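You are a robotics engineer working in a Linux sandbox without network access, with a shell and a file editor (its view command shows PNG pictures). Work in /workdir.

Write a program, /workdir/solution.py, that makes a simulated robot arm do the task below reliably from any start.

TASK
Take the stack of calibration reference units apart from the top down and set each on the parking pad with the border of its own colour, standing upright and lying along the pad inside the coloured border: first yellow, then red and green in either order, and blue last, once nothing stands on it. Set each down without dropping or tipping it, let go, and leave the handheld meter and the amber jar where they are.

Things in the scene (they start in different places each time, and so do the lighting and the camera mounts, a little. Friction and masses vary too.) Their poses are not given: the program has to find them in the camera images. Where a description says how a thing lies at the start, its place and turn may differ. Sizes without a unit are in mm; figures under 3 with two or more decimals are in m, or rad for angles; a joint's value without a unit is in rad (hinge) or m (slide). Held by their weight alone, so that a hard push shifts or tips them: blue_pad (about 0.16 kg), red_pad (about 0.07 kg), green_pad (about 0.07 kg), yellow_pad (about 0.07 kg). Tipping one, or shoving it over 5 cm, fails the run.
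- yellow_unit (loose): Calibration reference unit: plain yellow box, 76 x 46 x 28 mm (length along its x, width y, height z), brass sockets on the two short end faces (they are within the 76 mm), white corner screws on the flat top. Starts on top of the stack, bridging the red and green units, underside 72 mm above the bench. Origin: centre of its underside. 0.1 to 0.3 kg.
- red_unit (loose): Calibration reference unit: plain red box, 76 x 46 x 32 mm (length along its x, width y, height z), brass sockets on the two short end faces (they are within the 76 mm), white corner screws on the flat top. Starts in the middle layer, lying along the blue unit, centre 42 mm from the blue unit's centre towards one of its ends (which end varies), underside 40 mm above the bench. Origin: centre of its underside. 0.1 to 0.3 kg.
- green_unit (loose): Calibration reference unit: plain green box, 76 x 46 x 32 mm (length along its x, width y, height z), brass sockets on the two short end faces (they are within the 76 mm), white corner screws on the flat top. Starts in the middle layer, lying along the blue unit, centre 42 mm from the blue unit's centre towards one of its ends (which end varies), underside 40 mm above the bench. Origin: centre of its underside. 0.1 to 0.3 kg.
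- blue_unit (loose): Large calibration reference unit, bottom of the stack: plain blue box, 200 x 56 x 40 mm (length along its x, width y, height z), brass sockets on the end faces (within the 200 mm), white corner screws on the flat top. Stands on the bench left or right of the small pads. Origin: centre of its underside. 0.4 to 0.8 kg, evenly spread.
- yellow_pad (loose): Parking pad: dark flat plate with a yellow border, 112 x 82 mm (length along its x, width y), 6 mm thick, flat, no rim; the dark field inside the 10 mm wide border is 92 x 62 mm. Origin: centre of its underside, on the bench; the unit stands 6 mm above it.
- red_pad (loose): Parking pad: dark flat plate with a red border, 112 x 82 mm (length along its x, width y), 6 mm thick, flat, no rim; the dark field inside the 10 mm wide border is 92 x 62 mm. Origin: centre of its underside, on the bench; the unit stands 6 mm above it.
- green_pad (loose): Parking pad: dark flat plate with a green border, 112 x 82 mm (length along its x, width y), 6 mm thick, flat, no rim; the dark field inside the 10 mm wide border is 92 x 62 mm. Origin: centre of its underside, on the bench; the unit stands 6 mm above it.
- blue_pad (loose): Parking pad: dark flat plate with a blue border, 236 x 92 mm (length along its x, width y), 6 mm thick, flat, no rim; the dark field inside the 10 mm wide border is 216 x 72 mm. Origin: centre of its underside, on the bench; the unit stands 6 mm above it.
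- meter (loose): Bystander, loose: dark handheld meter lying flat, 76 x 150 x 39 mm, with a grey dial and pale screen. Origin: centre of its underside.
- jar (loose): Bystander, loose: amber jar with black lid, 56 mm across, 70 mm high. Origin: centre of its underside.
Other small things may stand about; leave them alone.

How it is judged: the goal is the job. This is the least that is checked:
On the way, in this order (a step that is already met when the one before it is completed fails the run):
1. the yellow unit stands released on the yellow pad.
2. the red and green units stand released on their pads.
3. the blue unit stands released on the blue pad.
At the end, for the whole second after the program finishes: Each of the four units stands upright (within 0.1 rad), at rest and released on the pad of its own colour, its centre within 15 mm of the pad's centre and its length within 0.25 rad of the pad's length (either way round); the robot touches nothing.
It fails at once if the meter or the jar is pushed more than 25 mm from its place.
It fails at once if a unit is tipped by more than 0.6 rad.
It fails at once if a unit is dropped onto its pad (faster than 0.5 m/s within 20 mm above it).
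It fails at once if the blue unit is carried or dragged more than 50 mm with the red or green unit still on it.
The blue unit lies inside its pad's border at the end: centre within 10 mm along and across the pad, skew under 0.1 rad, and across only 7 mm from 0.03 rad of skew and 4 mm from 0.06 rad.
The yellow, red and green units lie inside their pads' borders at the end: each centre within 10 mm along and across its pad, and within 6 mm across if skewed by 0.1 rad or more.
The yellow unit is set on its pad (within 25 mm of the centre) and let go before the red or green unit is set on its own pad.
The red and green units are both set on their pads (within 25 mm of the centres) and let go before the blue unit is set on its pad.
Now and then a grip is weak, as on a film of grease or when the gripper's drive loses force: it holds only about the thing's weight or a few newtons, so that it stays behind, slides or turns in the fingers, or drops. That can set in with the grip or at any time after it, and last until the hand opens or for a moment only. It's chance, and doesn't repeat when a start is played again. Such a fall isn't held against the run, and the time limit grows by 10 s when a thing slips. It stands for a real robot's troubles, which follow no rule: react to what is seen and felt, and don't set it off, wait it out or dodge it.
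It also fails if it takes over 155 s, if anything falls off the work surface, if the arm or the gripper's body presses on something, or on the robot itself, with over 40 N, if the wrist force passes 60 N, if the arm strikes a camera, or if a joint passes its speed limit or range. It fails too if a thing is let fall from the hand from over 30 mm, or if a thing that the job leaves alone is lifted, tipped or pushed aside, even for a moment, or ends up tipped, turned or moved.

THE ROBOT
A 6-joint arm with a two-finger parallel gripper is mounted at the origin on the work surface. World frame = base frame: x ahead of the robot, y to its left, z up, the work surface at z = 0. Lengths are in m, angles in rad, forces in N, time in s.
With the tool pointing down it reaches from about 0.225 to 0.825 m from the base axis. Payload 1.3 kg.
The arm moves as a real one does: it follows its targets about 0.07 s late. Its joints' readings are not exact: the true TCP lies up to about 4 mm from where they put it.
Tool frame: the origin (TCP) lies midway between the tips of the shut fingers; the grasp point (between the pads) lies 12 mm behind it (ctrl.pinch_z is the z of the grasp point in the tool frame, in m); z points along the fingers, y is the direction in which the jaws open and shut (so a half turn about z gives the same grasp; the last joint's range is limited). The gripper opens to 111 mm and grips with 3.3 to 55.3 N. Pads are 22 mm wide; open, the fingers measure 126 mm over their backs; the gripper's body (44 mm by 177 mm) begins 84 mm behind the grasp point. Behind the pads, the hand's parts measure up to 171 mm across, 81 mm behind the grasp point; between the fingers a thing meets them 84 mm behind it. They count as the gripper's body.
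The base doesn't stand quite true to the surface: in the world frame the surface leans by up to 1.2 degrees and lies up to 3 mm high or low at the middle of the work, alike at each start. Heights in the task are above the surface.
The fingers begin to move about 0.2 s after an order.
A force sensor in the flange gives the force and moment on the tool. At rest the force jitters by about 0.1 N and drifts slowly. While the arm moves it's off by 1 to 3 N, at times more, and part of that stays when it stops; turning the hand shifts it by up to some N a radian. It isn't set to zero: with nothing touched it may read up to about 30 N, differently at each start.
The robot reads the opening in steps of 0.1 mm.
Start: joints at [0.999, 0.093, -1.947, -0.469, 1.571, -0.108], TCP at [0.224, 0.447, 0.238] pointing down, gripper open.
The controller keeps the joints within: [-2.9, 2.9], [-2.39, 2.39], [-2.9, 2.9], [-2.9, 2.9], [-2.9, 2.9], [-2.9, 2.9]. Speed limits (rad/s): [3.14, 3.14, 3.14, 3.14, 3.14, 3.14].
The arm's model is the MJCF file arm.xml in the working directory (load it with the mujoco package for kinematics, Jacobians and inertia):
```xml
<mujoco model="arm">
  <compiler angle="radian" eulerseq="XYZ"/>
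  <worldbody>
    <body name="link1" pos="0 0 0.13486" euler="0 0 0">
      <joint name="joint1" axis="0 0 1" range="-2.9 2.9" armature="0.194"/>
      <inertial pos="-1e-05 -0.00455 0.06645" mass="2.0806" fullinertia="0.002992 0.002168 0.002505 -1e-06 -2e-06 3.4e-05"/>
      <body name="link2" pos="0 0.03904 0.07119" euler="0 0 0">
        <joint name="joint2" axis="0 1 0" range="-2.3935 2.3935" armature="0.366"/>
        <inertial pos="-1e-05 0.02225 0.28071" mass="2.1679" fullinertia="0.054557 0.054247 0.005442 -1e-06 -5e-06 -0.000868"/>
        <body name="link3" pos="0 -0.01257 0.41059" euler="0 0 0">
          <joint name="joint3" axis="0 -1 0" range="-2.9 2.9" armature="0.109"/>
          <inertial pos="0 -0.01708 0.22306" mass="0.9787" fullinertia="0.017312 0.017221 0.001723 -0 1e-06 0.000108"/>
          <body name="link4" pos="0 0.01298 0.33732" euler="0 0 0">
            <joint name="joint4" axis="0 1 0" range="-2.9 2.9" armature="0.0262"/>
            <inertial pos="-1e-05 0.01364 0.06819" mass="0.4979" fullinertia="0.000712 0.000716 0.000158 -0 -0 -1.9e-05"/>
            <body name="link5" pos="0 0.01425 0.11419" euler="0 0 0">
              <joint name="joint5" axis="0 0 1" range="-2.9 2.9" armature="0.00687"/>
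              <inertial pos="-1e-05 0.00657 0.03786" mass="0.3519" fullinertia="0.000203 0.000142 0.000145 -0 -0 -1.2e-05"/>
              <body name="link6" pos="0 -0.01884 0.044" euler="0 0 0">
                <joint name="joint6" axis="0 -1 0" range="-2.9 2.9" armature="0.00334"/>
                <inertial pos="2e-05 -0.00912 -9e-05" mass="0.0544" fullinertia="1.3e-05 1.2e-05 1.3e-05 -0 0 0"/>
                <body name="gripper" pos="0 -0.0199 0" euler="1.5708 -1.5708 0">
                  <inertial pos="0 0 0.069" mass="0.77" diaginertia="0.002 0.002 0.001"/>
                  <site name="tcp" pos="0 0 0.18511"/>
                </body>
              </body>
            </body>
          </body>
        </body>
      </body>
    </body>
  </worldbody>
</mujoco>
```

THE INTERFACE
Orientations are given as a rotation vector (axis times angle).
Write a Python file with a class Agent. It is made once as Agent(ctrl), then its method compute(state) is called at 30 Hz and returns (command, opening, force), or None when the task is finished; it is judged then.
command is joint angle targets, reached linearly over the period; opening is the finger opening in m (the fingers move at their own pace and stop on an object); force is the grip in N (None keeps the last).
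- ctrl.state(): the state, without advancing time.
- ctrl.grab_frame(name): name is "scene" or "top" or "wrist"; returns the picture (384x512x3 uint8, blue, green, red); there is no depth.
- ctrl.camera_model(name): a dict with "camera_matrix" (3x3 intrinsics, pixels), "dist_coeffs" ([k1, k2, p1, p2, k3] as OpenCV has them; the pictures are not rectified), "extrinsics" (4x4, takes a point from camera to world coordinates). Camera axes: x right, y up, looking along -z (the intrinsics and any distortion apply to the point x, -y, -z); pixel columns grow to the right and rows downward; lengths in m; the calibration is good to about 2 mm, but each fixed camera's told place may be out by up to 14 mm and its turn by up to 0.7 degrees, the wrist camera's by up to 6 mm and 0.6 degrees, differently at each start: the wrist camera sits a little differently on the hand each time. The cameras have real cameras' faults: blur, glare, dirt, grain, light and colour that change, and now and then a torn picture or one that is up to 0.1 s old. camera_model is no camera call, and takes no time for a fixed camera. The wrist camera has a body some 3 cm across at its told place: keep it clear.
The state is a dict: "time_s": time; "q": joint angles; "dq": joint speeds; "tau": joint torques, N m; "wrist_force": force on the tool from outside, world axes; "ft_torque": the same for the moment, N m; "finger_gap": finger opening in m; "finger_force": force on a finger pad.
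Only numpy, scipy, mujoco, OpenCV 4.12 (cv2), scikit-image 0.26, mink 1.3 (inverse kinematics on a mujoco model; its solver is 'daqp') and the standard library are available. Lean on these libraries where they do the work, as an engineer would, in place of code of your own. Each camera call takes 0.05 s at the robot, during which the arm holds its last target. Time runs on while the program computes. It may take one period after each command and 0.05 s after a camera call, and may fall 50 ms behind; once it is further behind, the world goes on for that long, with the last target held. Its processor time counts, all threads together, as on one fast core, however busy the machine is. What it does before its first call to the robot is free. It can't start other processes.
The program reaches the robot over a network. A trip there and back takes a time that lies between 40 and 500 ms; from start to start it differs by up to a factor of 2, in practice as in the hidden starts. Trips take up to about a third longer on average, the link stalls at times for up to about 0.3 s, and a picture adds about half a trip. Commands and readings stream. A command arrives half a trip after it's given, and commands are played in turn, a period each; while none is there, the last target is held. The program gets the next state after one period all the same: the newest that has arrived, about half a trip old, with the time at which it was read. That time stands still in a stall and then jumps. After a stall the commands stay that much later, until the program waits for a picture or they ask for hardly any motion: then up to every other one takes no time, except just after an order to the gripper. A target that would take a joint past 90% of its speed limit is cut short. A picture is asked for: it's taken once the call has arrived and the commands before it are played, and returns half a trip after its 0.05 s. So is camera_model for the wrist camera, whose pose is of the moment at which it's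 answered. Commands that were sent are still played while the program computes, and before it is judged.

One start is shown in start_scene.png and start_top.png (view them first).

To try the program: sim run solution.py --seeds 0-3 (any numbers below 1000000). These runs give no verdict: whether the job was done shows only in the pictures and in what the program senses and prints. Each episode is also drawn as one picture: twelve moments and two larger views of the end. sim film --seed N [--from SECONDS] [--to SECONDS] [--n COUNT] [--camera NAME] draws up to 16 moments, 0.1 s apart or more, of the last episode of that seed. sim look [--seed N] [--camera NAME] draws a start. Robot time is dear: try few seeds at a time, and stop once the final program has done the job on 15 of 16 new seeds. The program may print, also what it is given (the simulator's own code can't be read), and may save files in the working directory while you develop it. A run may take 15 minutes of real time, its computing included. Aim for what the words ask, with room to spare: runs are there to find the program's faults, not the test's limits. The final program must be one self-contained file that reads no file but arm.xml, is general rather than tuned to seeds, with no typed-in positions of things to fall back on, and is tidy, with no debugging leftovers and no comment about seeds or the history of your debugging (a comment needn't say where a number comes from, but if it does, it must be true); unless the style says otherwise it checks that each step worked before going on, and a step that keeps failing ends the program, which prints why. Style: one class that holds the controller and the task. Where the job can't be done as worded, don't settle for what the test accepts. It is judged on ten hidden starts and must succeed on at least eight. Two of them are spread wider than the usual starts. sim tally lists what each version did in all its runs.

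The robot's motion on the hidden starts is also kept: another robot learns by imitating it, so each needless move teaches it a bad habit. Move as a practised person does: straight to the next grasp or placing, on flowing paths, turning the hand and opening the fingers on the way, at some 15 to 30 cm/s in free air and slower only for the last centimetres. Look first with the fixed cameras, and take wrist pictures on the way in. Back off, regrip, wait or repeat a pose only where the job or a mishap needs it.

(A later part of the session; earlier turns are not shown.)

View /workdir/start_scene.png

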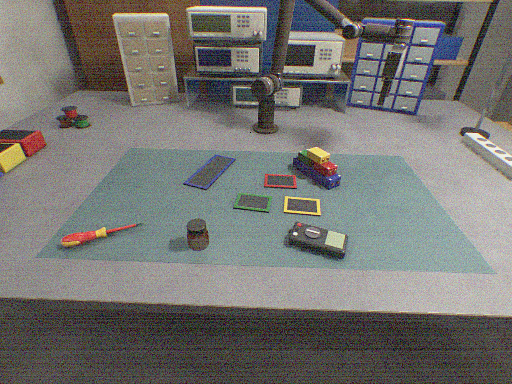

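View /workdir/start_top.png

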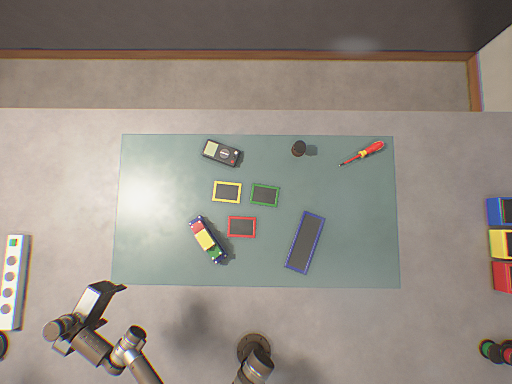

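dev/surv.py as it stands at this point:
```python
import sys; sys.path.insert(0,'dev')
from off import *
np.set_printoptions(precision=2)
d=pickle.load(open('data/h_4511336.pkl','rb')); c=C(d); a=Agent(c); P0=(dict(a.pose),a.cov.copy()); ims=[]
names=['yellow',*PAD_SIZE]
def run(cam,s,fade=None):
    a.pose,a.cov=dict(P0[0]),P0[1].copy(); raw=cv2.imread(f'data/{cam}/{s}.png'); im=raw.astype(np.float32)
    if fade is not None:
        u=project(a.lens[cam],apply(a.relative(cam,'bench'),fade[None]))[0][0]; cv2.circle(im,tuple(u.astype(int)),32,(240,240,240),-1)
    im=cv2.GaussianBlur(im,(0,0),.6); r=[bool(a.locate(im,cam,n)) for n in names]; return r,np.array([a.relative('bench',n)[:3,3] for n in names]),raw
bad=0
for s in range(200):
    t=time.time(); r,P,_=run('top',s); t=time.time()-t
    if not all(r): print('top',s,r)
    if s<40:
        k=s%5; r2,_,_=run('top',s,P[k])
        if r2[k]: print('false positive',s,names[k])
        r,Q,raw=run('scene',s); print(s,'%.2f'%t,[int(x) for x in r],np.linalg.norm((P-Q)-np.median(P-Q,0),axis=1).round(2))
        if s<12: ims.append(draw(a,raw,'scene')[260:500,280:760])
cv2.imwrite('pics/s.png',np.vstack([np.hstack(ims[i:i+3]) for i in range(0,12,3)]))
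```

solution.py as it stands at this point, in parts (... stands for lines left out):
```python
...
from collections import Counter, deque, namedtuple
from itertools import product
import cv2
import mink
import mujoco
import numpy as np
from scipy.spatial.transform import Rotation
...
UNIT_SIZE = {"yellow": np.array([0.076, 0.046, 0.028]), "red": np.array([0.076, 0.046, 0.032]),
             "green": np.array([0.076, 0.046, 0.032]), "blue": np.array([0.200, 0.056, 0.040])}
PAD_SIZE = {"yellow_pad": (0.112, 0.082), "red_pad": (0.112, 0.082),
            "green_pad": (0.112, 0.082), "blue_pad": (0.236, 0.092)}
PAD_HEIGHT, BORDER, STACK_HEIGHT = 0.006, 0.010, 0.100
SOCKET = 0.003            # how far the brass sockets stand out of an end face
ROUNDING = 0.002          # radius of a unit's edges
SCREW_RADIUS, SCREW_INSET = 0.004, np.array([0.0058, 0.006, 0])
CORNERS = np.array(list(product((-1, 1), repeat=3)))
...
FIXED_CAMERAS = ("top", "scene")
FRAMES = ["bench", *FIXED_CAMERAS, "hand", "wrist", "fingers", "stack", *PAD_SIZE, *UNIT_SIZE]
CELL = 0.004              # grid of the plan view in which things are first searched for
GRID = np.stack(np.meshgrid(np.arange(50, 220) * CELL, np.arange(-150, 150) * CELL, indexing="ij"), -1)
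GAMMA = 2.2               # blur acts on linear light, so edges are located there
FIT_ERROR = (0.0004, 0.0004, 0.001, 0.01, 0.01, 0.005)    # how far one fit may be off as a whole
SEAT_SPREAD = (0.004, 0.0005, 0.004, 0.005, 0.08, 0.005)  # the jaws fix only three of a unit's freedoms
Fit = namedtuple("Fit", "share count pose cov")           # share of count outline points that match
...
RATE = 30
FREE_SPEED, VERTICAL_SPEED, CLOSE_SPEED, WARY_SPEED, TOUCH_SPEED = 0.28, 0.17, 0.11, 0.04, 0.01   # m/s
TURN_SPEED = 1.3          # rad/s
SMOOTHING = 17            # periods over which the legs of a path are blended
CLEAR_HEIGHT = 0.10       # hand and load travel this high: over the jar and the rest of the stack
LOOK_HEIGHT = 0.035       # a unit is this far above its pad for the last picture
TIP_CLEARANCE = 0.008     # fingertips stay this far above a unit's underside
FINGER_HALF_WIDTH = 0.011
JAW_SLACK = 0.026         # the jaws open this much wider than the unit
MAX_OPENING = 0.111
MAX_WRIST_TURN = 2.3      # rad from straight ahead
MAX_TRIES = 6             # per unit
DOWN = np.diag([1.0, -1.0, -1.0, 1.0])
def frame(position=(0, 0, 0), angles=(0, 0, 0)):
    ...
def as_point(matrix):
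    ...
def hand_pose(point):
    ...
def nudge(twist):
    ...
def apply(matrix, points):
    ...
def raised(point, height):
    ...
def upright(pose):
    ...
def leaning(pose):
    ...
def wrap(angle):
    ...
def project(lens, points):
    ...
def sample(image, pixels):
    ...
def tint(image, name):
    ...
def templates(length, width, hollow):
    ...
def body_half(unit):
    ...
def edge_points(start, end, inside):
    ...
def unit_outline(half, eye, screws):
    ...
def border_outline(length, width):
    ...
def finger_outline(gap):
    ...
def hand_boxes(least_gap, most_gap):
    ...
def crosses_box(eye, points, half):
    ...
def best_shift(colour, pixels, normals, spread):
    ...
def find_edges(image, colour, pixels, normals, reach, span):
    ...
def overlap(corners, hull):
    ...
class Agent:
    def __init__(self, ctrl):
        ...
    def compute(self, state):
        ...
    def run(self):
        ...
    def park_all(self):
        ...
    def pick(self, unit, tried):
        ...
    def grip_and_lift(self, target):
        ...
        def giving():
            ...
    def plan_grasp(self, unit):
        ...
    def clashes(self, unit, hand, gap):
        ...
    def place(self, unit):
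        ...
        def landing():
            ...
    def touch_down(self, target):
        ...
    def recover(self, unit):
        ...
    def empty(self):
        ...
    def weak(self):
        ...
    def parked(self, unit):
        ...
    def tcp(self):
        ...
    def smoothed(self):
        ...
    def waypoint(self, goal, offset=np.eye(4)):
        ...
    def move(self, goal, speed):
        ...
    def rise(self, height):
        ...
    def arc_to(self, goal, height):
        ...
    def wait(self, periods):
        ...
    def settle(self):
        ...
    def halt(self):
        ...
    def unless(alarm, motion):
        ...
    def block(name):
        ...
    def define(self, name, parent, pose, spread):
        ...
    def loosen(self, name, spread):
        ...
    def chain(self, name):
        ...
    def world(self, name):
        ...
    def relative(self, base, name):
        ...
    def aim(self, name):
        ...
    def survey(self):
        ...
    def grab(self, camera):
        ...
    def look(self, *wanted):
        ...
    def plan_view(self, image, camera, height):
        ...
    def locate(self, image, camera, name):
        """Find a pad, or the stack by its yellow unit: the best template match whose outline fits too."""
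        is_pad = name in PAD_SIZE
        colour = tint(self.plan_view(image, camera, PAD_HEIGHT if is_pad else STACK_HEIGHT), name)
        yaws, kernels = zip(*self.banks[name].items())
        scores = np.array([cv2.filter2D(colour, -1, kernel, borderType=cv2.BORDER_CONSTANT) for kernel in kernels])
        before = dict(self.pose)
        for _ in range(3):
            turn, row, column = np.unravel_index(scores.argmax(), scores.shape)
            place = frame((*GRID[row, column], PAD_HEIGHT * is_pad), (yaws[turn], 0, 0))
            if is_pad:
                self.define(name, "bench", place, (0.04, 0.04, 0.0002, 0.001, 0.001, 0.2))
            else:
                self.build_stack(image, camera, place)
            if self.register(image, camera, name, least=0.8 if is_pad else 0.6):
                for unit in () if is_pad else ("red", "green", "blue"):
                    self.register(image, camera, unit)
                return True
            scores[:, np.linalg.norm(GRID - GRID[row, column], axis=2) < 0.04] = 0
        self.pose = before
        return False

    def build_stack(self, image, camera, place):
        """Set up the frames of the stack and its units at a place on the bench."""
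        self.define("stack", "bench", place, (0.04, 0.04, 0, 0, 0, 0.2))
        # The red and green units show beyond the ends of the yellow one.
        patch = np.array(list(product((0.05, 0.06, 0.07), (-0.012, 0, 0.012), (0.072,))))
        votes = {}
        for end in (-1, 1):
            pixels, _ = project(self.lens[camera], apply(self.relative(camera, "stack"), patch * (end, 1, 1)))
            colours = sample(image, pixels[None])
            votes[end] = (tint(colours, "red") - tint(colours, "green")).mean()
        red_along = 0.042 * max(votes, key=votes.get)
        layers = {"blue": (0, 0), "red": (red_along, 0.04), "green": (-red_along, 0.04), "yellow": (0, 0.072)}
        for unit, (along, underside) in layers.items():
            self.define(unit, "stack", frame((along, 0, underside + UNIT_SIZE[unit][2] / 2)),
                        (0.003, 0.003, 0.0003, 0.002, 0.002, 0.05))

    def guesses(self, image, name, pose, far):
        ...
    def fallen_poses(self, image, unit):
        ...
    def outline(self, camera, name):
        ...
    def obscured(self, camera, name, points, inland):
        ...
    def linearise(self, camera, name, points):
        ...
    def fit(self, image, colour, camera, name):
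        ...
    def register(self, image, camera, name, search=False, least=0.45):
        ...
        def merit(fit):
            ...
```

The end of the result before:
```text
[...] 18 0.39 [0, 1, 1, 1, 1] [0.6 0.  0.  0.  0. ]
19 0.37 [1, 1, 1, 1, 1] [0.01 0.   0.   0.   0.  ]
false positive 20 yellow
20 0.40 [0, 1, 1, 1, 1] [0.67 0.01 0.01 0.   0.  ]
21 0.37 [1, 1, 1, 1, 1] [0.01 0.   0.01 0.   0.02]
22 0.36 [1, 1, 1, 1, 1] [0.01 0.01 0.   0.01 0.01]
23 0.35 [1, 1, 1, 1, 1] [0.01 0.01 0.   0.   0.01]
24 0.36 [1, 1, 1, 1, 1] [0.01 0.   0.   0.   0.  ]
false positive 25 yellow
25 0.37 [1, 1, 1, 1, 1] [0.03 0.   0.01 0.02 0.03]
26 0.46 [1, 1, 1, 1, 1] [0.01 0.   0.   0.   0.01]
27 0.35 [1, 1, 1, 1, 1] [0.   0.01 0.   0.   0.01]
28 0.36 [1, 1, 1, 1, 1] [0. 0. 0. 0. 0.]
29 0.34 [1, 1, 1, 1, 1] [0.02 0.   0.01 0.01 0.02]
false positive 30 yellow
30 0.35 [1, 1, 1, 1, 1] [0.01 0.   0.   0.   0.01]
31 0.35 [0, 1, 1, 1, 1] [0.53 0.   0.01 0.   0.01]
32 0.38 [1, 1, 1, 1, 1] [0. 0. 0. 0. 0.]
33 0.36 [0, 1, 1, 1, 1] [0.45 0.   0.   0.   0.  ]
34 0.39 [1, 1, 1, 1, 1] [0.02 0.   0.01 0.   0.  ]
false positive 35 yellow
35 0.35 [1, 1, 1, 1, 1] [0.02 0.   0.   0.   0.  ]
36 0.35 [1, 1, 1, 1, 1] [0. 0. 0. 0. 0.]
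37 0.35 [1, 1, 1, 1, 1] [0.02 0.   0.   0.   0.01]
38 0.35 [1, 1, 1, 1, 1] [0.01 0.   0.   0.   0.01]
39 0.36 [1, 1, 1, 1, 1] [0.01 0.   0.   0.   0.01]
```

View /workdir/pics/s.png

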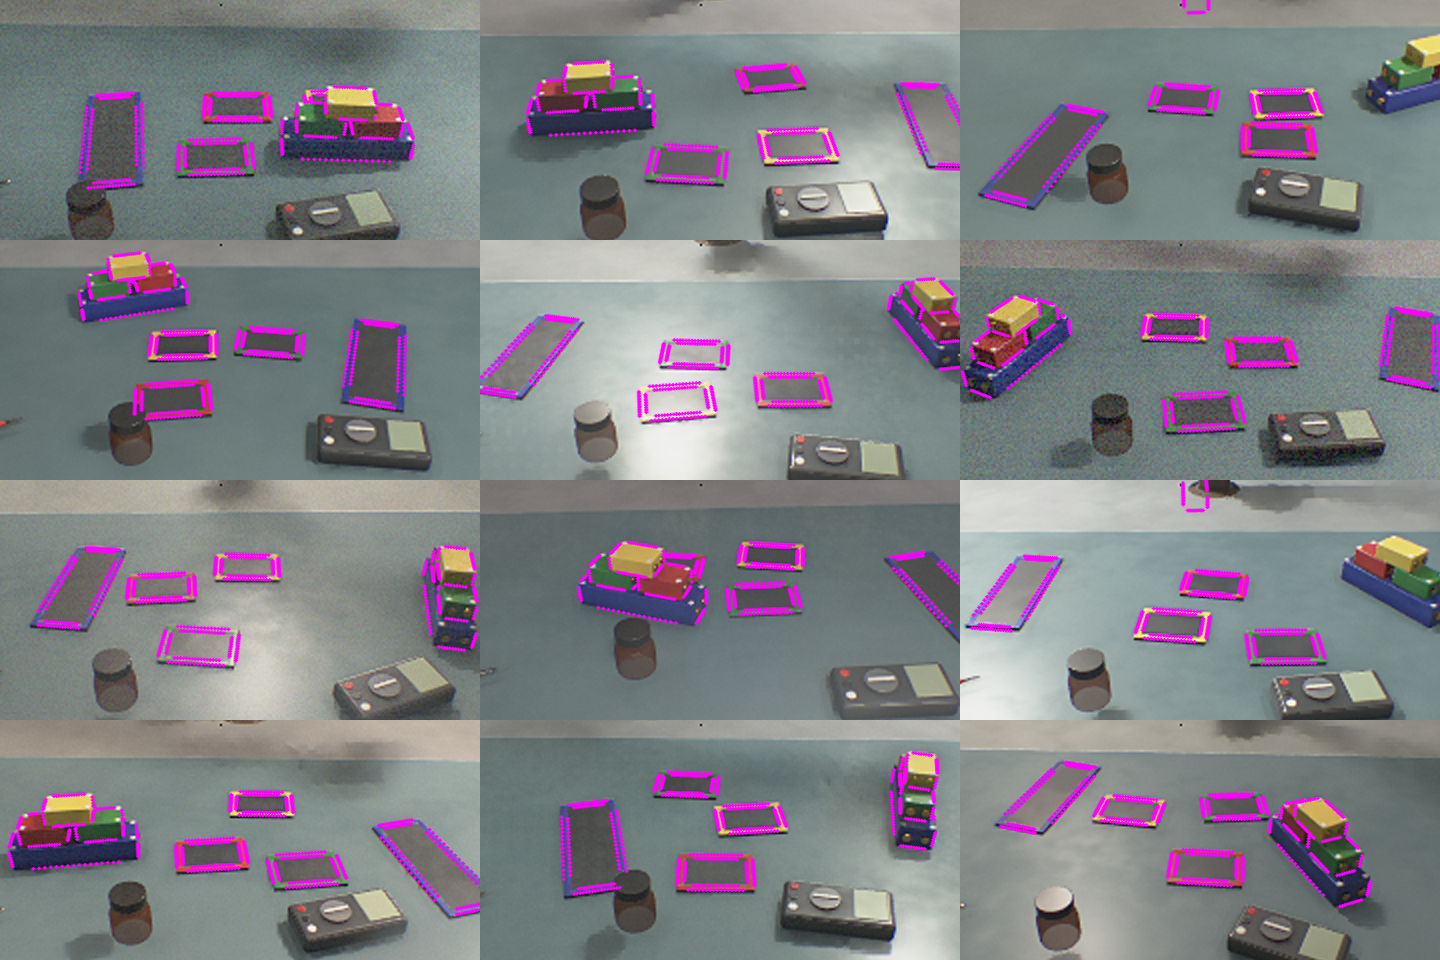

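```bash
cd /workdir; python3 - <<'E'
s=open('solution.py').read()
a=s.index("        before = dict(self.pose)\n"); b=s.index("    def build_stack")
s=s[:a]+'''        pose, cov = self.pose, self.cov
        for _ in range(3):
            self.pose, self.cov = dict(pose), cov.copy()
            turn, row, column = np.unravel_index(scores.argmax(), scores.shape)
            place = frame((*GRID[row, column], PAD_HEIGHT * is_pad), (yaws[turn], 0, 0))
            if is_pad:
                self.define(name, "bench", place, (0.04, 0.04, 0.0002, 0.001, 0.001, 0.2))
                found = self.register(image, camera, name, least=0.8)
            else:
                self.build_stack(image, camera, place)
                found = (self.register(image, camera, name, least=0.6)
                         and sum(self.register(image, camera, unit) for unit in ("red", "green", "blue")) >= 2)
            if found:
                return True
            scores[:, np.linalg.norm(GRID - GRID[row, column], axis=2) < 0.04] = 0
        self.pose, self.cov = pose, cov
        return False

'''+s[b:]
open('solution.py','w').write(s)
E
OMP_NUM_THREADS=1 python3 dev/surv.py | grep -v '\[1, 1, 1, 1, 1\]'; cat solution.py
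```

```text
2 0.35 [0, 1, 1, 1, 1] [0.63 0.   0.   0.   0.  ]
8 0.34 [0, 1, 1, 1, 1] [0.62 0.   0.   0.   0.01]
12 0.36 [0, 1, 1, 1, 1] [0.68 0.   0.   0.01 0.01]
15 0.34 [0, 1, 1, 1, 1] [0.63 0.   0.   0.   0.01]
17 0.35 [0, 1, 1, 1, 1] [0.66 0.01 0.   0.   0.02]
18 0.35 [0, 1, 1, 1, 1] [0.6 0.  0.  0.  0. ]
20 0.34 [0, 1, 1, 1, 1] [0.67 0.01 0.01 0.   0.  ]
31 0.34 [0, 1, 1, 1, 1] [0.53 0.   0.01 0.   0.01]
33 0.34 [0, 1, 1, 1, 1] [0.45 0.   0.   0.   0.  ]
35 0.35 [0, 1, 1, 1, 1] [0.51 0.   0.   0.   0.  ]
"""Take the stack of reference units apart and park each unit on its own pad.

Seeing: cameras, bench, hand, pads and units form a tree of frames with one joint
Gaussian uncertainty. The top camera finds the things, helped out by the scene camera;
 every later picture refines the
whole tree by matching the things' predicted outlines to colour edges (an iterated
Kalman update). The fingers are outlined too, which calibrates the wrist camera.

Moving: the task is a generator that lays down straight legs, one point per period.
A sliding window smooths them into flowing paths, and mink turns them into joint targets.
"""
from collections import Counter, deque, namedtuple
from itertools import product

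import cv2
import mink
import mujoco
import numpy as np
from scipy.spatial.transform import Rotation

# The things, in m. A unit's frame is at its centre, a pad's at the centre of its top face.
UNIT_SIZE = {"yellow": np.array([0.076, 0.046, 0.028]), "red": np.array([0.076, 0.046, 0.032]),
             "green": np.array([0.076, 0.046, 0.032]), "blue": np.array([0.200, 0.056, 0.040])}
PAD_SIZE = {"yellow_pad": (0.112, 0.082), "red_pad": (0.112, 0.082),
            "green_pad": (0.112, 0.082), "blue_pad": (0.236, 0.092)}
PAD_HEIGHT, BORDER, STACK_HEIGHT = 0.006, 0.010, 0.100
SOCKET = 0.003            # how far the brass sockets stand out of an end face
ROUNDING = 0.002          # radius of a unit's edges
SCREW_RADIUS, SCREW_INSET = 0.004, np.array([0.0058, 0.006, 0])
CORNERS = np.array(list(product((-1, 1), repeat=3)))

# Seeing
FIXED_CAMERAS = ("top", "scene")
FRAMES = ["bench", *FIXED_CAMERAS, "hand", "wrist", "fingers", "stack", *PAD_SIZE, *UNIT_SIZE]
CELL = 0.004              # grid of the plan view in which things are first searched for
GRID = np.stack(np.meshgrid(np.arange(50, 220) * CELL, np.arange(-150, 150) * CELL, indexing="ij"), -1)
GAMMA = 2.2               # blur acts on linear light, so edges are located there
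FIT_ERROR = (0.0004, 0.0004, 0.001, 0.01, 0.01, 0.005)    # how far one fit may be off as a whole
SEAT_SPREAD = (0.004, 0.0005, 0.004, 0.005, 0.08, 0.005)  # the jaws fix only three of a unit's freedoms
Fit = namedtuple("Fit", "share count pose cov")           # share of count outline points that match

# Moving
RATE = 30
FREE_SPEED, VERTICAL_SPEED, CLOSE_SPEED, WARY_SPEED, TOUCH_SPEED = 0.28, 0.17, 0.11, 0.04, 0.01   # m/s
TURN_SPEED = 1.3          # rad/s
SMOOTHING = 17            # periods over which the legs of a path are blended
CLEAR_HEIGHT = 0.10       # hand and load travel this high: over the jar and the rest of the stack
LOOK_HEIGHT = 0.035       # a unit is this far above its pad for the last picture
TIP_CLEARANCE = 0.008     # fingertips stay this far above a unit's underside
FINGER_HALF_WIDTH = 0.011
JAW_SLACK = 0.026         # the jaws open this much wider than the unit
MAX_OPENING = 0.111
MAX_WRIST_TURN = 2.3      # rad from straight ahead
MAX_TRIES = 6             # per unit
DOWN = np.diag([1.0, -1.0, -1.0, 1.0])


def frame(position=(0, 0, 0), angles=(0, 0, 0)):
    """Homogeneous transform from a position and yaw, pitch, roll."""
    matrix = np.eye(4)
    matrix[:3, :3] = Rotation.from_euler("ZYX", angles).as_matrix()
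    matrix[:3, 3] = position
    return matrix


def as_point(matrix):
    """The inverse of frame, as one vector."""
    return np.r_[matrix[:3, 3], Rotation.from_matrix(matrix[:3, :3]).as_euler("ZYX")]


def hand_pose(point):
    """The tool frame for a point of a path: x, y, z, and the yaw, pitch and roll from pointing down."""
    return frame(point[:3], point[3:]) @ DOWN


def nudge(twist):
    """Homogeneous transform from a small shift and a rotation vector."""
    matrix = np.eye(4)
    matrix[:3, :3] = cv2.Rodrigues(twist[3:])[0]
    matrix[:3, 3] = twist[:3]
    return matrix


def apply(matrix, points):
    return points @ matrix[:3, :3].T + matrix[:3, 3]


def raised(point, height):
    return point + (0, 0, height, 0, 0, 0)


def upright(pose):
    return pose[2, 2] > 0.7


def leaning(pose):
    """Whether a box lies on none of its faces."""
    return abs(pose[2, :3]).max() < 0.98


def wrap(angle):
    return (angle + np.pi) % (2 * np.pi) - np.pi


def project(lens, points):
    """Pixels of points given in camera axes, and the pixels' derivatives by those points."""
    flip = np.array([1.0, -1.0, -1.0])
    pixels, jacobian = cv2.projectPoints(points.reshape(-1, 3) * flip, np.zeros(3), np.zeros(3),
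                                         lens["camera_matrix"], lens["dist_coeffs"])
    return pixels.reshape(*points.shape[:-1], 2), jacobian[:, 3:6].reshape(-1, 2, 3) * flip


def sample(image, pixels):
    return cv2.remap(image, pixels.astype(np.float32), None, cv2.INTER_LINEAR, borderMode=cv2.BORDER_REPLICATE)


def tint(image, name):
    """How strongly each pixel shows the named thing's colour, whatever the brightness."""
    b, g, r = cv2.split(image)
    brightness = (b + g + r) / 3 + 20
    if name == "fingers":
        return -np.log(brightness)
    if name.startswith("yellow"):
        excess = np.minimum(r, g) - b - 0.5 * np.abs(r - g)
    elif name.startswith("red"):
        excess = r - g - np.abs(g - b)
    elif name.startswith("green"):
        excess = g - np.maximum(r, b)
    else:
        excess = b - g - 0.5 * np.abs(g - r)
    return np.clip(excess / brightness, 0, 0.6)


def templates(length, width, hollow):
    """Zero-mean plan-view filters for a coloured rectangle or border, by heading."""
    reach = int(np.hypot(length, width) / 2 / CELL) + 5
    u, v = np.mgrid[-reach:reach + 1, -reach:reach + 1] * CELL
    bank = {}
    for yaw in np.linspace(0, np.pi, 36 if length > 0.15 else 18, endpoint=False):
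        along, across = u * np.cos(yaw) + v * np.sin(yaw), v * np.cos(yaw) - u * np.sin(yaw)
        outside = np.maximum(abs(along) - length / 2, abs(across) - width / 2)
        if hollow:
            outside = np.maximum(outside, -outside - BORDER)
        colour = np.clip(0.5 - outside / CELL, 0, 1)
        rest = (outside > CELL / 2) & (outside < 3.5 * CELL)
        bank[yaw] = (colour / colour.sum() - rest / rest.sum()).astype(np.float32)
    return bank


def body_half(unit):
    """Half sizes of a unit's coloured body."""
    return UNIT_SIZE[unit] / 2 - (SOCKET, 0, 0)


def edge_points(start, end, inside):
    """Outline rows along an edge: a point, the next point on, and a point on the coloured side."""
    length = np.linalg.norm(end - start)
    points = start + np.linspace(0.15, 0.85, int(np.clip(length / 0.005, 4, 16)))[:, None] * (end - start)
    return np.stack([points, points + (end - start) / length * 0.001, np.broadcast_to(inside, points.shape)], 1)


def unit_outline(half, eye, screws):
    """Silhouette of a rounded box seen from eye, and the rims of its screws if they face that way."""
    core, rows = half - ROUNDING, []
    for axis, first, second in product(range(3), (-1, 1), (-1, 1)):
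        i, j = (axis + 1) % 3, (axis + 2) % 3
        if (first * eye[i] > half[i]) != (second * eye[j] > half[j]):
            middle, span = np.zeros(3), np.eye(3)[axis] * core[axis]
            middle[[i, j]] = first * core[i], second * core[j]
            outward = np.cross(span, eye - middle)
            middle += outward * np.sign(outward @ middle) * ROUNDING / np.linalg.norm(outward)
            rows.append(edge_points(middle - span, middle + span, np.zeros(3)))
    if screws and eye[2] - half[2] > 0.3 * np.linalg.norm(eye):
        turns = np.arange(8) * np.pi / 4
        radial, tangent = (np.c_[np.cos(angles), np.sin(angles), 0 * angles] for angles in (turns, turns + np.pi / 2))
        for centre in CORNERS[CORNERS[:, 2] > 0] * (half - SCREW_INSET):
            rim = centre + SCREW_RADIUS * radial
            rows.append(np.stack([rim, rim + 0.001 * tangent, rim + 0.001 * radial], 1))
    return rows


def border_outline(length, width):
    """Outer and inner edges of a pad's border."""
    signs = np.array([[1, 1, 0], [-1, 1, 0], [-1, -1, 0], [1, -1, 0]])
    outer, middle, inner = (signs * (length / 2 - inset, width / 2 - inset, 0) for inset in (0, BORDER / 2, BORDER))
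    return [edge_points(ring[i - 1], ring[i], (middle[i - 1] + middle[i]) / 2)
            for ring in (outer, inner) for i in range(4)]


def finger_outline(gap):
    """Edges of the fingers that the wrist camera sees against the bench, in the tool frame."""
    edges = np.array([[(11, 6, 0), (11, 2, 0)], [(11, 0, -1), (-11, 0, -1)],
                      [(-11, 0, -1), (-9.7, 0, -40)], [(7.3, 13, -60), (11, 6.3, 0)]]) / 1000
    inside = np.array([0, 0.003, -0.02])
    return [edge_points(*((point + (0, gap / 2, 0)) * (1, side, 1) for point in (start, end, inside)))
            for side in (-1, 1) for start, end in edges]


def hand_boxes(least_gap, most_gap):
    """Centres and half sizes, in the tool frame, of boxes round both fingers and the gripper's body."""
    finger = np.array([0.013, (most_gap - least_gap) / 4 + 0.007, 0.048])
    return [*((np.array([0, side * ((least_gap + most_gap) / 4 + 0.006), -0.047]), finger) for side in (-1, 1)),
            (np.array([0, 0, -0.125]), np.array([0.022, 0.09, 0.03]))]


def crosses_box(eye, points, half):
    """Which lines from eye to points pass through a box centred on the origin."""
    rays = points - eye + 1e-12
    near, far = (-half - eye) / rays, (half - eye) / rays
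    enter, leave = np.minimum(near, far).max(1), np.maximum(near, far).min(1)
    return (enter < leave) & (enter < 1) & (leave > 0)


def best_shift(colour, pixels, normals, spread):
    """The shift of an outline, plausible under the covariance spread, that lays it best on colour edges."""
    reach = int(min(35, 1.8 * np.sqrt(spread.diagonal().max())))
    shifts = 2 * np.mgrid[-reach:reach + 1, -reach:reach + 1].reshape(2, -1).T
    moved = pixels[::2] + shifts[:, None]
    contrast = sample(colour, moved - 2.5 * normals[::2]) - sample(colour, moved + 2.5 * normals[::2])
    penalty = 0.002 * np.sum(shifts @ np.linalg.inv(spread) * shifts, 1)
    return shifts[np.argmax(np.clip(contrast, -0.25, 0.25).mean(1) - penalty)]


def find_edges(image, colour, pixels, normals, reach, span):
    """Along each normal, the pixel at which the thing's colour ends, and whether there is one."""
    steps = np.arange(-reach - span, reach + span + 0.1, 0.25)
    lines = pixels[:, None] + steps[:, None] * normals[:, None]
    half = round(span / 0.25)
    tints, light = sample(colour, lines), sample(image, lines) ** GAMMA
    fall = tints[:, :-2 * half] - tints[:, 2 * half:]
    change = np.linalg.norm(light[:, :-2 * half] - light[:, 2 * half:], axis=2)
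    best = np.argmax(fall * change, axis=1)
    rows = np.arange(len(best))
    return lines[rows, best + half], (fall[rows, best] > 0.03) & (best > 0) & (best < fall.shape[1] - 1)


def overlap(corners, hull):
    """Intersection over union of the hull of some pixels with another convex polygon."""
    shape = cv2.convexHull(corners.astype(np.float32))
    common = cv2.intersectConvexConvex(shape, hull)[0]
    return common / (cv2.contourArea(shape) + cv2.contourArea(hull) - common)


class Agent:
    def __init__(self, ctrl):
        cv2.setNumThreads(1)
        self.ctrl = ctrl
        model = mujoco.MjModel.from_xml_path("arm.xml")
        self.arm, self.probe = mink.Configuration(model), mink.Configuration(model)
        self.tcp_task = mink.FrameTask("tcp", "site", position_cost=1.0, orientation_cost=1.0)
        self.limits = [mink.ConfigurationLimit(model)]
        self.window = np.hanning(SMOOTHING + 2)[1:-1]
        self.window /= self.window.sum()
        self.banks = {pad: templates(*size, hollow=True) for pad, size in PAD_SIZE.items()}
        self.banks["yellow"] = templates(*UNIT_SIZE["yellow"][:2], hollow=False)
        # The ways a fallen unit may lie, at any heading: flat, on its side or on end; first level, then leaning.
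        leans = [lean for angle in (-0.7, -0.35, 0.35, 0.7) for lean in ((angle, 0), (0, angle))]
        self.lies = [np.array([frame(angles=(yaw, *lean)) @ frame(angles=face)
                               for yaw in np.arange(24) * np.pi / 24 for lean in choice])
                     for choice in ([(0, 0)], leans) for face in ((0, 0, 0), (0, 0, np.pi / 2), (0, np.pi / 2, 0))]

        self.lens = {camera: ctrl.camera_model(camera) for camera in (*FIXED_CAMERAS, "wrist")}
        self.state = ctrl.state()
        self.told_hand = self.tcp()                           # by the joint readings, at the last wrist picture
        self.picture_gaps = [self.state["finger_gap"]] * 2    # least and most that it may show
        self.pose, self.parent = dict.fromkeys(FRAMES, np.eye(4)), dict.fromkeys(FRAMES, "bench")
        self.cov = np.zeros((6 * len(FRAMES),) * 2)
        self.define("bench", "world", np.eye(4), (0, 0, 0.003, 0.012, 0.012, 0))
        for camera in FIXED_CAMERAS:
            self.define(camera, "world", self.lens[camera]["extrinsics"], (0.008,) * 3 + (0.007,) * 3)
        self.define("hand", "world", self.told_hand, np.zeros(6))
        self.define("wrist", "hand", np.linalg.inv(self.told_hand) @ self.lens["wrist"]["extrinsics"],
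                    (0.003,) * 3 + (0.005,) * 3)
        self.define("fingers", "hand", np.eye(4), np.zeros(6))

        self.arm.update(self.state["q"])
        self.trail = deque([as_point(self.told_hand @ DOWN)] * SMOOTHING, maxlen=SMOOTHING)
        self.forces = deque(maxlen=2)
        self.opening, self.grip = MAX_OPENING, 25.0
        self.width = None     # of the unit, between the jaws
        self.slack = None     # how much wider the jaws open to reach round it
        self.source = None    # the unit's pose on the bench when it was last seen there
        self.rest = None      # how it is to lie on its pad
        self.done = set()
        self.shaken = set()   # units that have fallen, or were near one that fell
        self.script = self.run()

    def compute(self, state):
        self.state = state
        self.forces.append(state["wrist_force"][2])
        try:
            next(self.script)
        except StopIteration:
            return None
        self.tcp_task.set_target(mink.SE3.from_matrix(hand_pose(self.smoothed())))
        for _ in range(2):
            step = mink.solve_ik(self.arm, [self.tcp_task], 1.0, "daqp", 1e-5, limits=self.limits)
            self.arm.integrate_inplace(step, 1.0)
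        return self.arm.q, self.opening, self.grip

    # ---- The task ----

    def run(self):
        try:
            self.survey()
< truncated lines 316-592 >
... = np.kron(np.eye(2), self.pose[name][:3, :3].T) * spread
        self.cov[self.block(name), self.block(name)] += root @ root.T

    def chain(self, name):
        return [] if name == "world" else self.chain(self.parent[name]) + [name]

    def world(self, name):
        return np.eye(4) if name == "world" else self.world(self.parent[name]) @ self.pose[name]

    def relative(self, base, name):
        return np.linalg.inv(self.world(base)) @ self.world(name)

    def aim(self, name):
        """A frame's pose in the terms of the joint readings, as of the last wrist picture."""
        return self.told_hand @ self.relative("hand", name)

    # ---- Seeing ----

    def survey(self):
        """Find the stack and the pads with the fixed cameras, and the fingers with the wrist camera."""
        missing = ["yellow", *PAD_SIZE]
        for camera in FIXED_CAMERAS * 2:
            image = self.grab(camera)
            missing = [name for name in missing if not self.locate(image, camera, name)]
            if not missing:
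                break
        else:
            raise RuntimeError(f"the fixed cameras do not show {', '.join(missing)}")
        if not any(self.register(self.grab("wrist"), "wrist", "fingers") for _ in range(2)):
            print("The fingers are hard to see: starting with the wrist camera's told mount.")

    def grab(self, camera):
        gap_before = self.state["finger_gap"]
        image = self.ctrl.grab_frame(camera).astype(np.float32)
        self.state = self.ctrl.state()
        if camera == "wrist":
            self.told_hand, self.picture_gaps = self.tcp(), sorted([gap_before, self.state["finger_gap"]])
            self.define("hand", "world", self.told_hand, (0.002,) * 3 + (0.004,) * 3)
        return cv2.GaussianBlur(image, (0, 0), 0.9 if camera == "wrist" else 0.6)

    def look(self, *wanted):
        """Refine the wanted things from a wrist picture, then the pads and shaken units. True if all wanted are seen."""
        for _ in range(2):
            image = self.grab("wrist")
            if all([self.register(image, "wrist", name, search=True) for name in wanted]):
                for name in (*PAD_SIZE, *sorted(self.shaken)):
                    if name not in wanted:
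                        in_view = name in self.shaken and len(self.outline("wrist", name)[0]) > 60
                        self.register(image, "wrist", name, search=in_view)
                return True
        return False

    def plan_view(self, image, camera, height):
        """The picture resampled on GRID, for things at one height above the bench."""
        coarse = cv2.resize(GRID, None, fx=0.2, fy=0.2)
        points = np.dstack([coarse, np.full(coarse.shape[:2], height)])
        pixels, _ = project(self.lens[camera], apply(self.relative(camera, "bench"), points))
        return sample(image, cv2.resize(pixels, GRID.shape[1::-1]))

    def locate(self, image, camera, name):
        """Find a pad, or the stack by its yellow unit: the best template match whose outline fits too."""
        is_pad = name in PAD_SIZE
        colour = tint(self.plan_view(image, camera, PAD_HEIGHT if is_pad else STACK_HEIGHT), name)
        yaws, kernels = zip(*self.banks[name].items())
        scores = np.array([cv2.filter2D(colour, -1, kernel, borderType=cv2.BORDER_CONSTANT) for kernel in kernels])
        pose, cov = self.pose, self.cov
        for _ in range(3):
            self.pose, self.cov = dict(pose), cov.copy()
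            turn, row, column = np.unravel_index(scores.argmax(), scores.shape)
            place = frame((*GRID[row, column], PAD_HEIGHT * is_pad), (yaws[turn], 0, 0))
            if is_pad:
                self.define(name, "bench", place, (0.04, 0.04, 0.0002, 0.001, 0.001, 0.2))
                found = self.register(image, camera, name, least=0.8)
            else:
                self.build_stack(image, camera, place)
                found = (self.register(image, camera, name, least=0.6)
                         and sum(self.register(image, camera, unit) for unit in ("red", "green", "blue")) >= 2)
            if found:
                return True
            scores[:, np.linalg.norm(GRID - GRID[row, column], axis=2) < 0.04] = 0
        self.pose, self.cov = pose, cov
        return False

    def build_stack(self, image, camera, place):
        """Set up the frames of the stack and its units at a place on the bench."""
        self.define("stack", "bench", place, (0.04, 0.04, 0, 0, 0, 0.2))
        # The red and green units show beyond the ends of the yellow one.
        patch = np.array(list(product((0.05, 0.06, 0.07), (-0.012, 0, 0.012), (0.072,))))
        votes = {}
        for end in (-1, 1):
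            pixels, _ = project(self.lens[camera], apply(self.relative(camera, "stack"), patch * (end, 1, 1)))
            colours = sample(image, pixels[None])
            votes[end] = (tint(colours, "red") - tint(colours, "green")).mean()
        red_along = 0.042 * max(votes, key=votes.get)
        layers = {"blue": (0, 0), "red": (red_along, 0.04), "green": (-red_along, 0.04), "yellow": (0, 0.072)}
        for unit, (along, underside) in layers.items():
            self.define(unit, "stack", frame((along, 0, underside + UNIT_SIZE[unit][2] / 2)),
                        (0.003, 0.003, 0.0003, 0.002, 0.002, 0.05))

    def guesses(self, image, name, pose, far):
        """Poses, each with its spread, to try for a thing that is not where it was expected."""
        if name in PAD_SIZE:
            return [(pose @ frame(angles=(yaw, 0, 0)), (0.015, 0.015, 0.0002, 0.001, 0.001, 0.1))
                    for yaw in (0, -0.2, 0.2)]
        if self.parent[name] == "hand":
            pivot = frame((0, 0, self.ctrl.pinch_z))
            slips = product((0, 0.007, 0.014), (0, -0.25, 0.25, -0.5, 0.5, -0.8, 0.8)) if far else [(0, 0)]
            return [(pivot @ frame((0, 0, slide), (0, turn, 0)) @ np.linalg.inv(pivot) @ pose, SEAT_SPREAD)
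                    for slide, turn in slips]
        lies = [frame(pose[:3, 3], (yaw, 0, 0)) @ frame(-pose[:3, 3]) @ pose for yaw in (0, -0.15, 0.15)]
        if far:
            lies += [self.relative(self.parent[name], "bench") @ lie for lie in self.fallen_poses(image, name)]
        return [(lie @ frame(angles=(0, 0, turn_over)),
                 (0.008, 0.008, 0.008, 0.15, 0.15, 0.15) if leaning(lie) else (0.008, 0.008, 0.003, 0.05, 0.05, 0.15))
                for lie in lies for turn_over in (0, np.pi)]

    def fallen_poses(self, image, unit):
        """For each way to lie and height of support, the poses that best match a blob of the unit's colour."""
        lens, camera = self.lens["wrist"], self.relative("bench", "wrist")
        colour = cv2.GaussianBlur(tint(image, unit), (0, 0), 1.0)
        side = int(1.7 * BORDER * lens["camera_matrix"][0, 0] / camera[2, 3])
        mask = cv2.morphologyEx(np.uint8(colour > 0.3 * colour.max()), cv2.MORPH_OPEN,
                                cv2.getStructuringElement(cv2.MORPH_ELLIPSE, (side, side)))
        blobs = []
        for blob in sorted(cv2.findContours(mask, cv2.RETR_EXTERNAL, cv2.CHAIN_APPROX_SIMPLE)[0], key=cv2.contourArea)[-3:]:
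            hull = cv2.convexHull(blob).astype(np.float32)
            middle = np.array([[cv2.minAreaRect(hull)[0]]])
            x, y = cv2.undistortPoints(middle, lens["camera_matrix"], lens["dist_coeffs"]).ravel()
            ray = camera[:3, :3] @ (x, -y, -1)
            if ray[2] < -0.2:
                blobs.append((hull, ray / ray[2]))
        for (index, lies), support in product(enumerate(self.lies), (PAD_HEIGHT / 2, 0.038, 0.072)):
            if leaning(lies[0]) and support > PAD_HEIGHT:
                continue
            ranked = []
            corners = CORNERS * body_half(unit) @ lies[:, :3, :3].transpose(0, 2, 1)
            for hull, ray in blobs:
                centres = camera[:3, 3] + np.outer(support + corners[..., 2].max(1) - camera[2, 3], ray)
                pixels, _ = project(lens, apply(np.linalg.inv(camera), corners + centres[:, None]))
                ranked += [(overlap(shape, hull), centre, lie) for shape, centre, lie in zip(pixels, centres, lies)]
            for score, centre, lie in sorted(ranked, key=lambda entry: -entry[0])[:3 if index % 3 == 0 else 1]:
                if score > 0.55:
                    yield frame(centre) @ lie

    def outline(self, camera, name):
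        """Points on the visible outline of a thing, in its own frame, and their outward picture normals."""
        view = self.relative(camera, name)
        if name in UNIT_SIZE:
            rows = unit_outline(body_half(name), np.linalg.inv(view)[:3, 3], screws=camera == "wrist")
        else:
            rows = finger_outline(self.picture_gaps[1]) if name == "fingers" else border_outline(*PAD_SIZE[name])
        if not rows:
            return np.zeros((0, 3)), np.zeros((0, 2))
        rows = np.concatenate(rows)
        seen = apply(view, rows)
        pixels, _ = project(self.lens[camera], seen)
        normals = (pixels[:, 1] - pixels[:, 0])[:, ::-1] * (1, -1)
        normals *= np.sign(np.sum(normals * (pixels[:, 0] - pixels[:, 2]), 1))[:, None]
        normals /= np.linalg.norm(normals, axis=1)[:, None] + 1e-12
        depth = -seen[:, 0, 2]
        keep = (depth > 0.05) & (np.linalg.norm(seen[:, 0, :2], axis=1) < depth)
        keep &= ((pixels[:, 0] > 6) & (pixels[:, 0] < (505, 377))).all(1)
        if name != "fingers" and keep.any():
            keep &= ~self.obscured(camera, name, seen[:, 0], rows[:, 2].any(1))
        return rows[keep, 0], normals[keep]

    def obscured(self, camera, name, points, inland):
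        """Which of a thing's points, given in camera axes, are hidden or blend into its own pad's border.

        Points marked inland lie within the thing's silhouette, where the background doesn't matter.
        """
        boxes = [(self.relative(unit, camera), body_half(unit) + (0.003, 0.002, -0.001))
                 for unit in UNIT_SIZE if unit != name]
        if camera == "wrist":
            boxes += [(frame(-centre) @ self.pose["wrist"], half) for centre, half in hand_boxes(*self.picture_gaps)]
        hidden = np.any([crosses_box(into[:3, 3], apply(into, points), half) for into, half in boxes], axis=0)
        if name in UNIT_SIZE:
            into = self.relative(name + "_pad", camera)
            rays = points @ into[:3, :3].T
            behind = into[:2, 3] - rays[:, :2] * into[2, 3] / rays[:, 2:]
            outside = (abs(behind) - np.array(PAD_SIZE[name + "_pad"]) / 2).max(1)
            hidden |= ~inland & (abs(outside + BORDER / 2) < BORDER / 2 + 0.002)
        return hidden

    def linearise(self, camera, name, points):
        """Pixels of a thing's points, and their derivatives by every frame's twist."""
        seen = apply(self.relative(camera, name), points)
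        pixels, by_point = project(self.lens[camera], seen)
        jacobian = np.zeros((len(points), 2, len(self.cov)))
        thing_side = set(self.chain(name))
        for link in thing_side ^ set(self.chain(camera)):
            pose = self.relative(camera, link)
            by_turn = np.cross((seen - pose[:3, 3])[:, None], by_point)
            both = np.concatenate([by_point @ pose[:3, :3], by_turn @ pose[:3, :3]], axis=2)
            jacobian[:, :, self.block(link)] = both if link in thing_side else -both
        return pixels, jacobian

    def fit(self, image, colour, camera, name):
        """Match a thing's outline to a picture, moving all frames as their uncertainty allows."""
        prior, twist = dict(self.pose), np.zeros(len(self.cov))
        noise, span, reaches = (1.5, 1.5, (6, 4, 3)) if camera == "wrist" else (1.2, 1.0, (3, 2, 2))
        for step, reach in enumerate(reaches):
            points, normals = self.outline(camera, name)
            if len(points) < 12:
                return Fit(0, 0, None, None)
            pixels, jacobian = self.linearise(camera, name, points)
            shift = 0
            if camera == "wrist" and step == 0:
                mean = jacobian.mean(0)
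                shift = best_shift(colour, pixels, normals, mean @ self.cov @ mean.T + 4 * np.eye(2))
            edges, found = find_edges(image, colour, pixels + shift, normals, reach, span)
            rows = np.einsum("ni,nij->nj", normals, jacobian)[found]
            gaps = np.sum((edges - pixels) * normals, 1)[found] + rows @ twist
            # The points share some of their error: in pose, and in how wide the colour spreads.
            shared = np.c_[rows[:, self.block(name)] * FIT_ERROR, np.full(len(gaps), 0.4)]
            cross, misfit = rows @ self.cov, np.zeros(len(gaps))
            for _ in range(3):
                variance = noise ** 2 * (1 + misfit ** 2)
                weight = np.linalg.inv(cross @ rows.T + shared @ shared.T + np.diag(variance))
                misfit = variance * (weight @ gaps)
            twist = cross.T @ weight @ gaps
            self.pose = {link: pose @ nudge(twist[self.block(link)]) for link, pose in prior.items()}
        cov = self.cov - cross.T @ weight @ cross
        return Fit(np.mean(found) * np.sum(abs(misfit) < 1.5) / max(1, len(misfit)), len(points), self.pose,
                   (cov + cov.T) / 2)

    def register(self, image, camera, name, search=False, least=0.45):
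        """Update the frames from a thing's outline, searching for it if it fits poorly. False if nothing fits."""
        loose_unit = name in UNIT_SIZE and self.parent[name] != "hand"

        def merit(fit):
            # Glare can hide edges, so a match says more than a miss. Unusual poses need more matches.
            points = (fit.share - 0.4 * (1 - fit.share)) * fit.count
            if loose_unit and fit.count:
                lie = fit.pose[name]
                raised_up = lie[2, 3] - abs(lie[2, :3]) @ UNIT_SIZE[name] / 2 > 2 * PAD_HEIGHT
                points -= 8 * sum((leaning(lie), raised_up, not upright(lie)))
            return points

        colour, pose, cov = tint(image, name), self.pose, self.cov
        best = self.fit(image, colour, camera, name)
        tumbled = loose_unit and not upright(pose[name])    # then it may just as well be the other way up
        best_merit, good = merit(best) + 10 * (not tumbled), best.share > least
        if search and (best.share < 0.65 or tumbled):
            around = pose[name]
            for far in (True, False):
                self.pose = pose
                for guess, spread in self.guesses(image, name, around, far):
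                    self.pose, self.cov = dict(pose), cov.copy()
                    self.define(name, self.parent[name], guess, spread)
                    fit = self.fit(image, colour, camera, name)
                    if fit.share > 0.6 and (merit(fit) > best_merit or not good):
                        best, best_merit, good, around = fit, merit(fit), True, fit.pose[name]
        self.pose, self.cov = (best.pose, best.cov) if good else (pose, cov)
        return good
```

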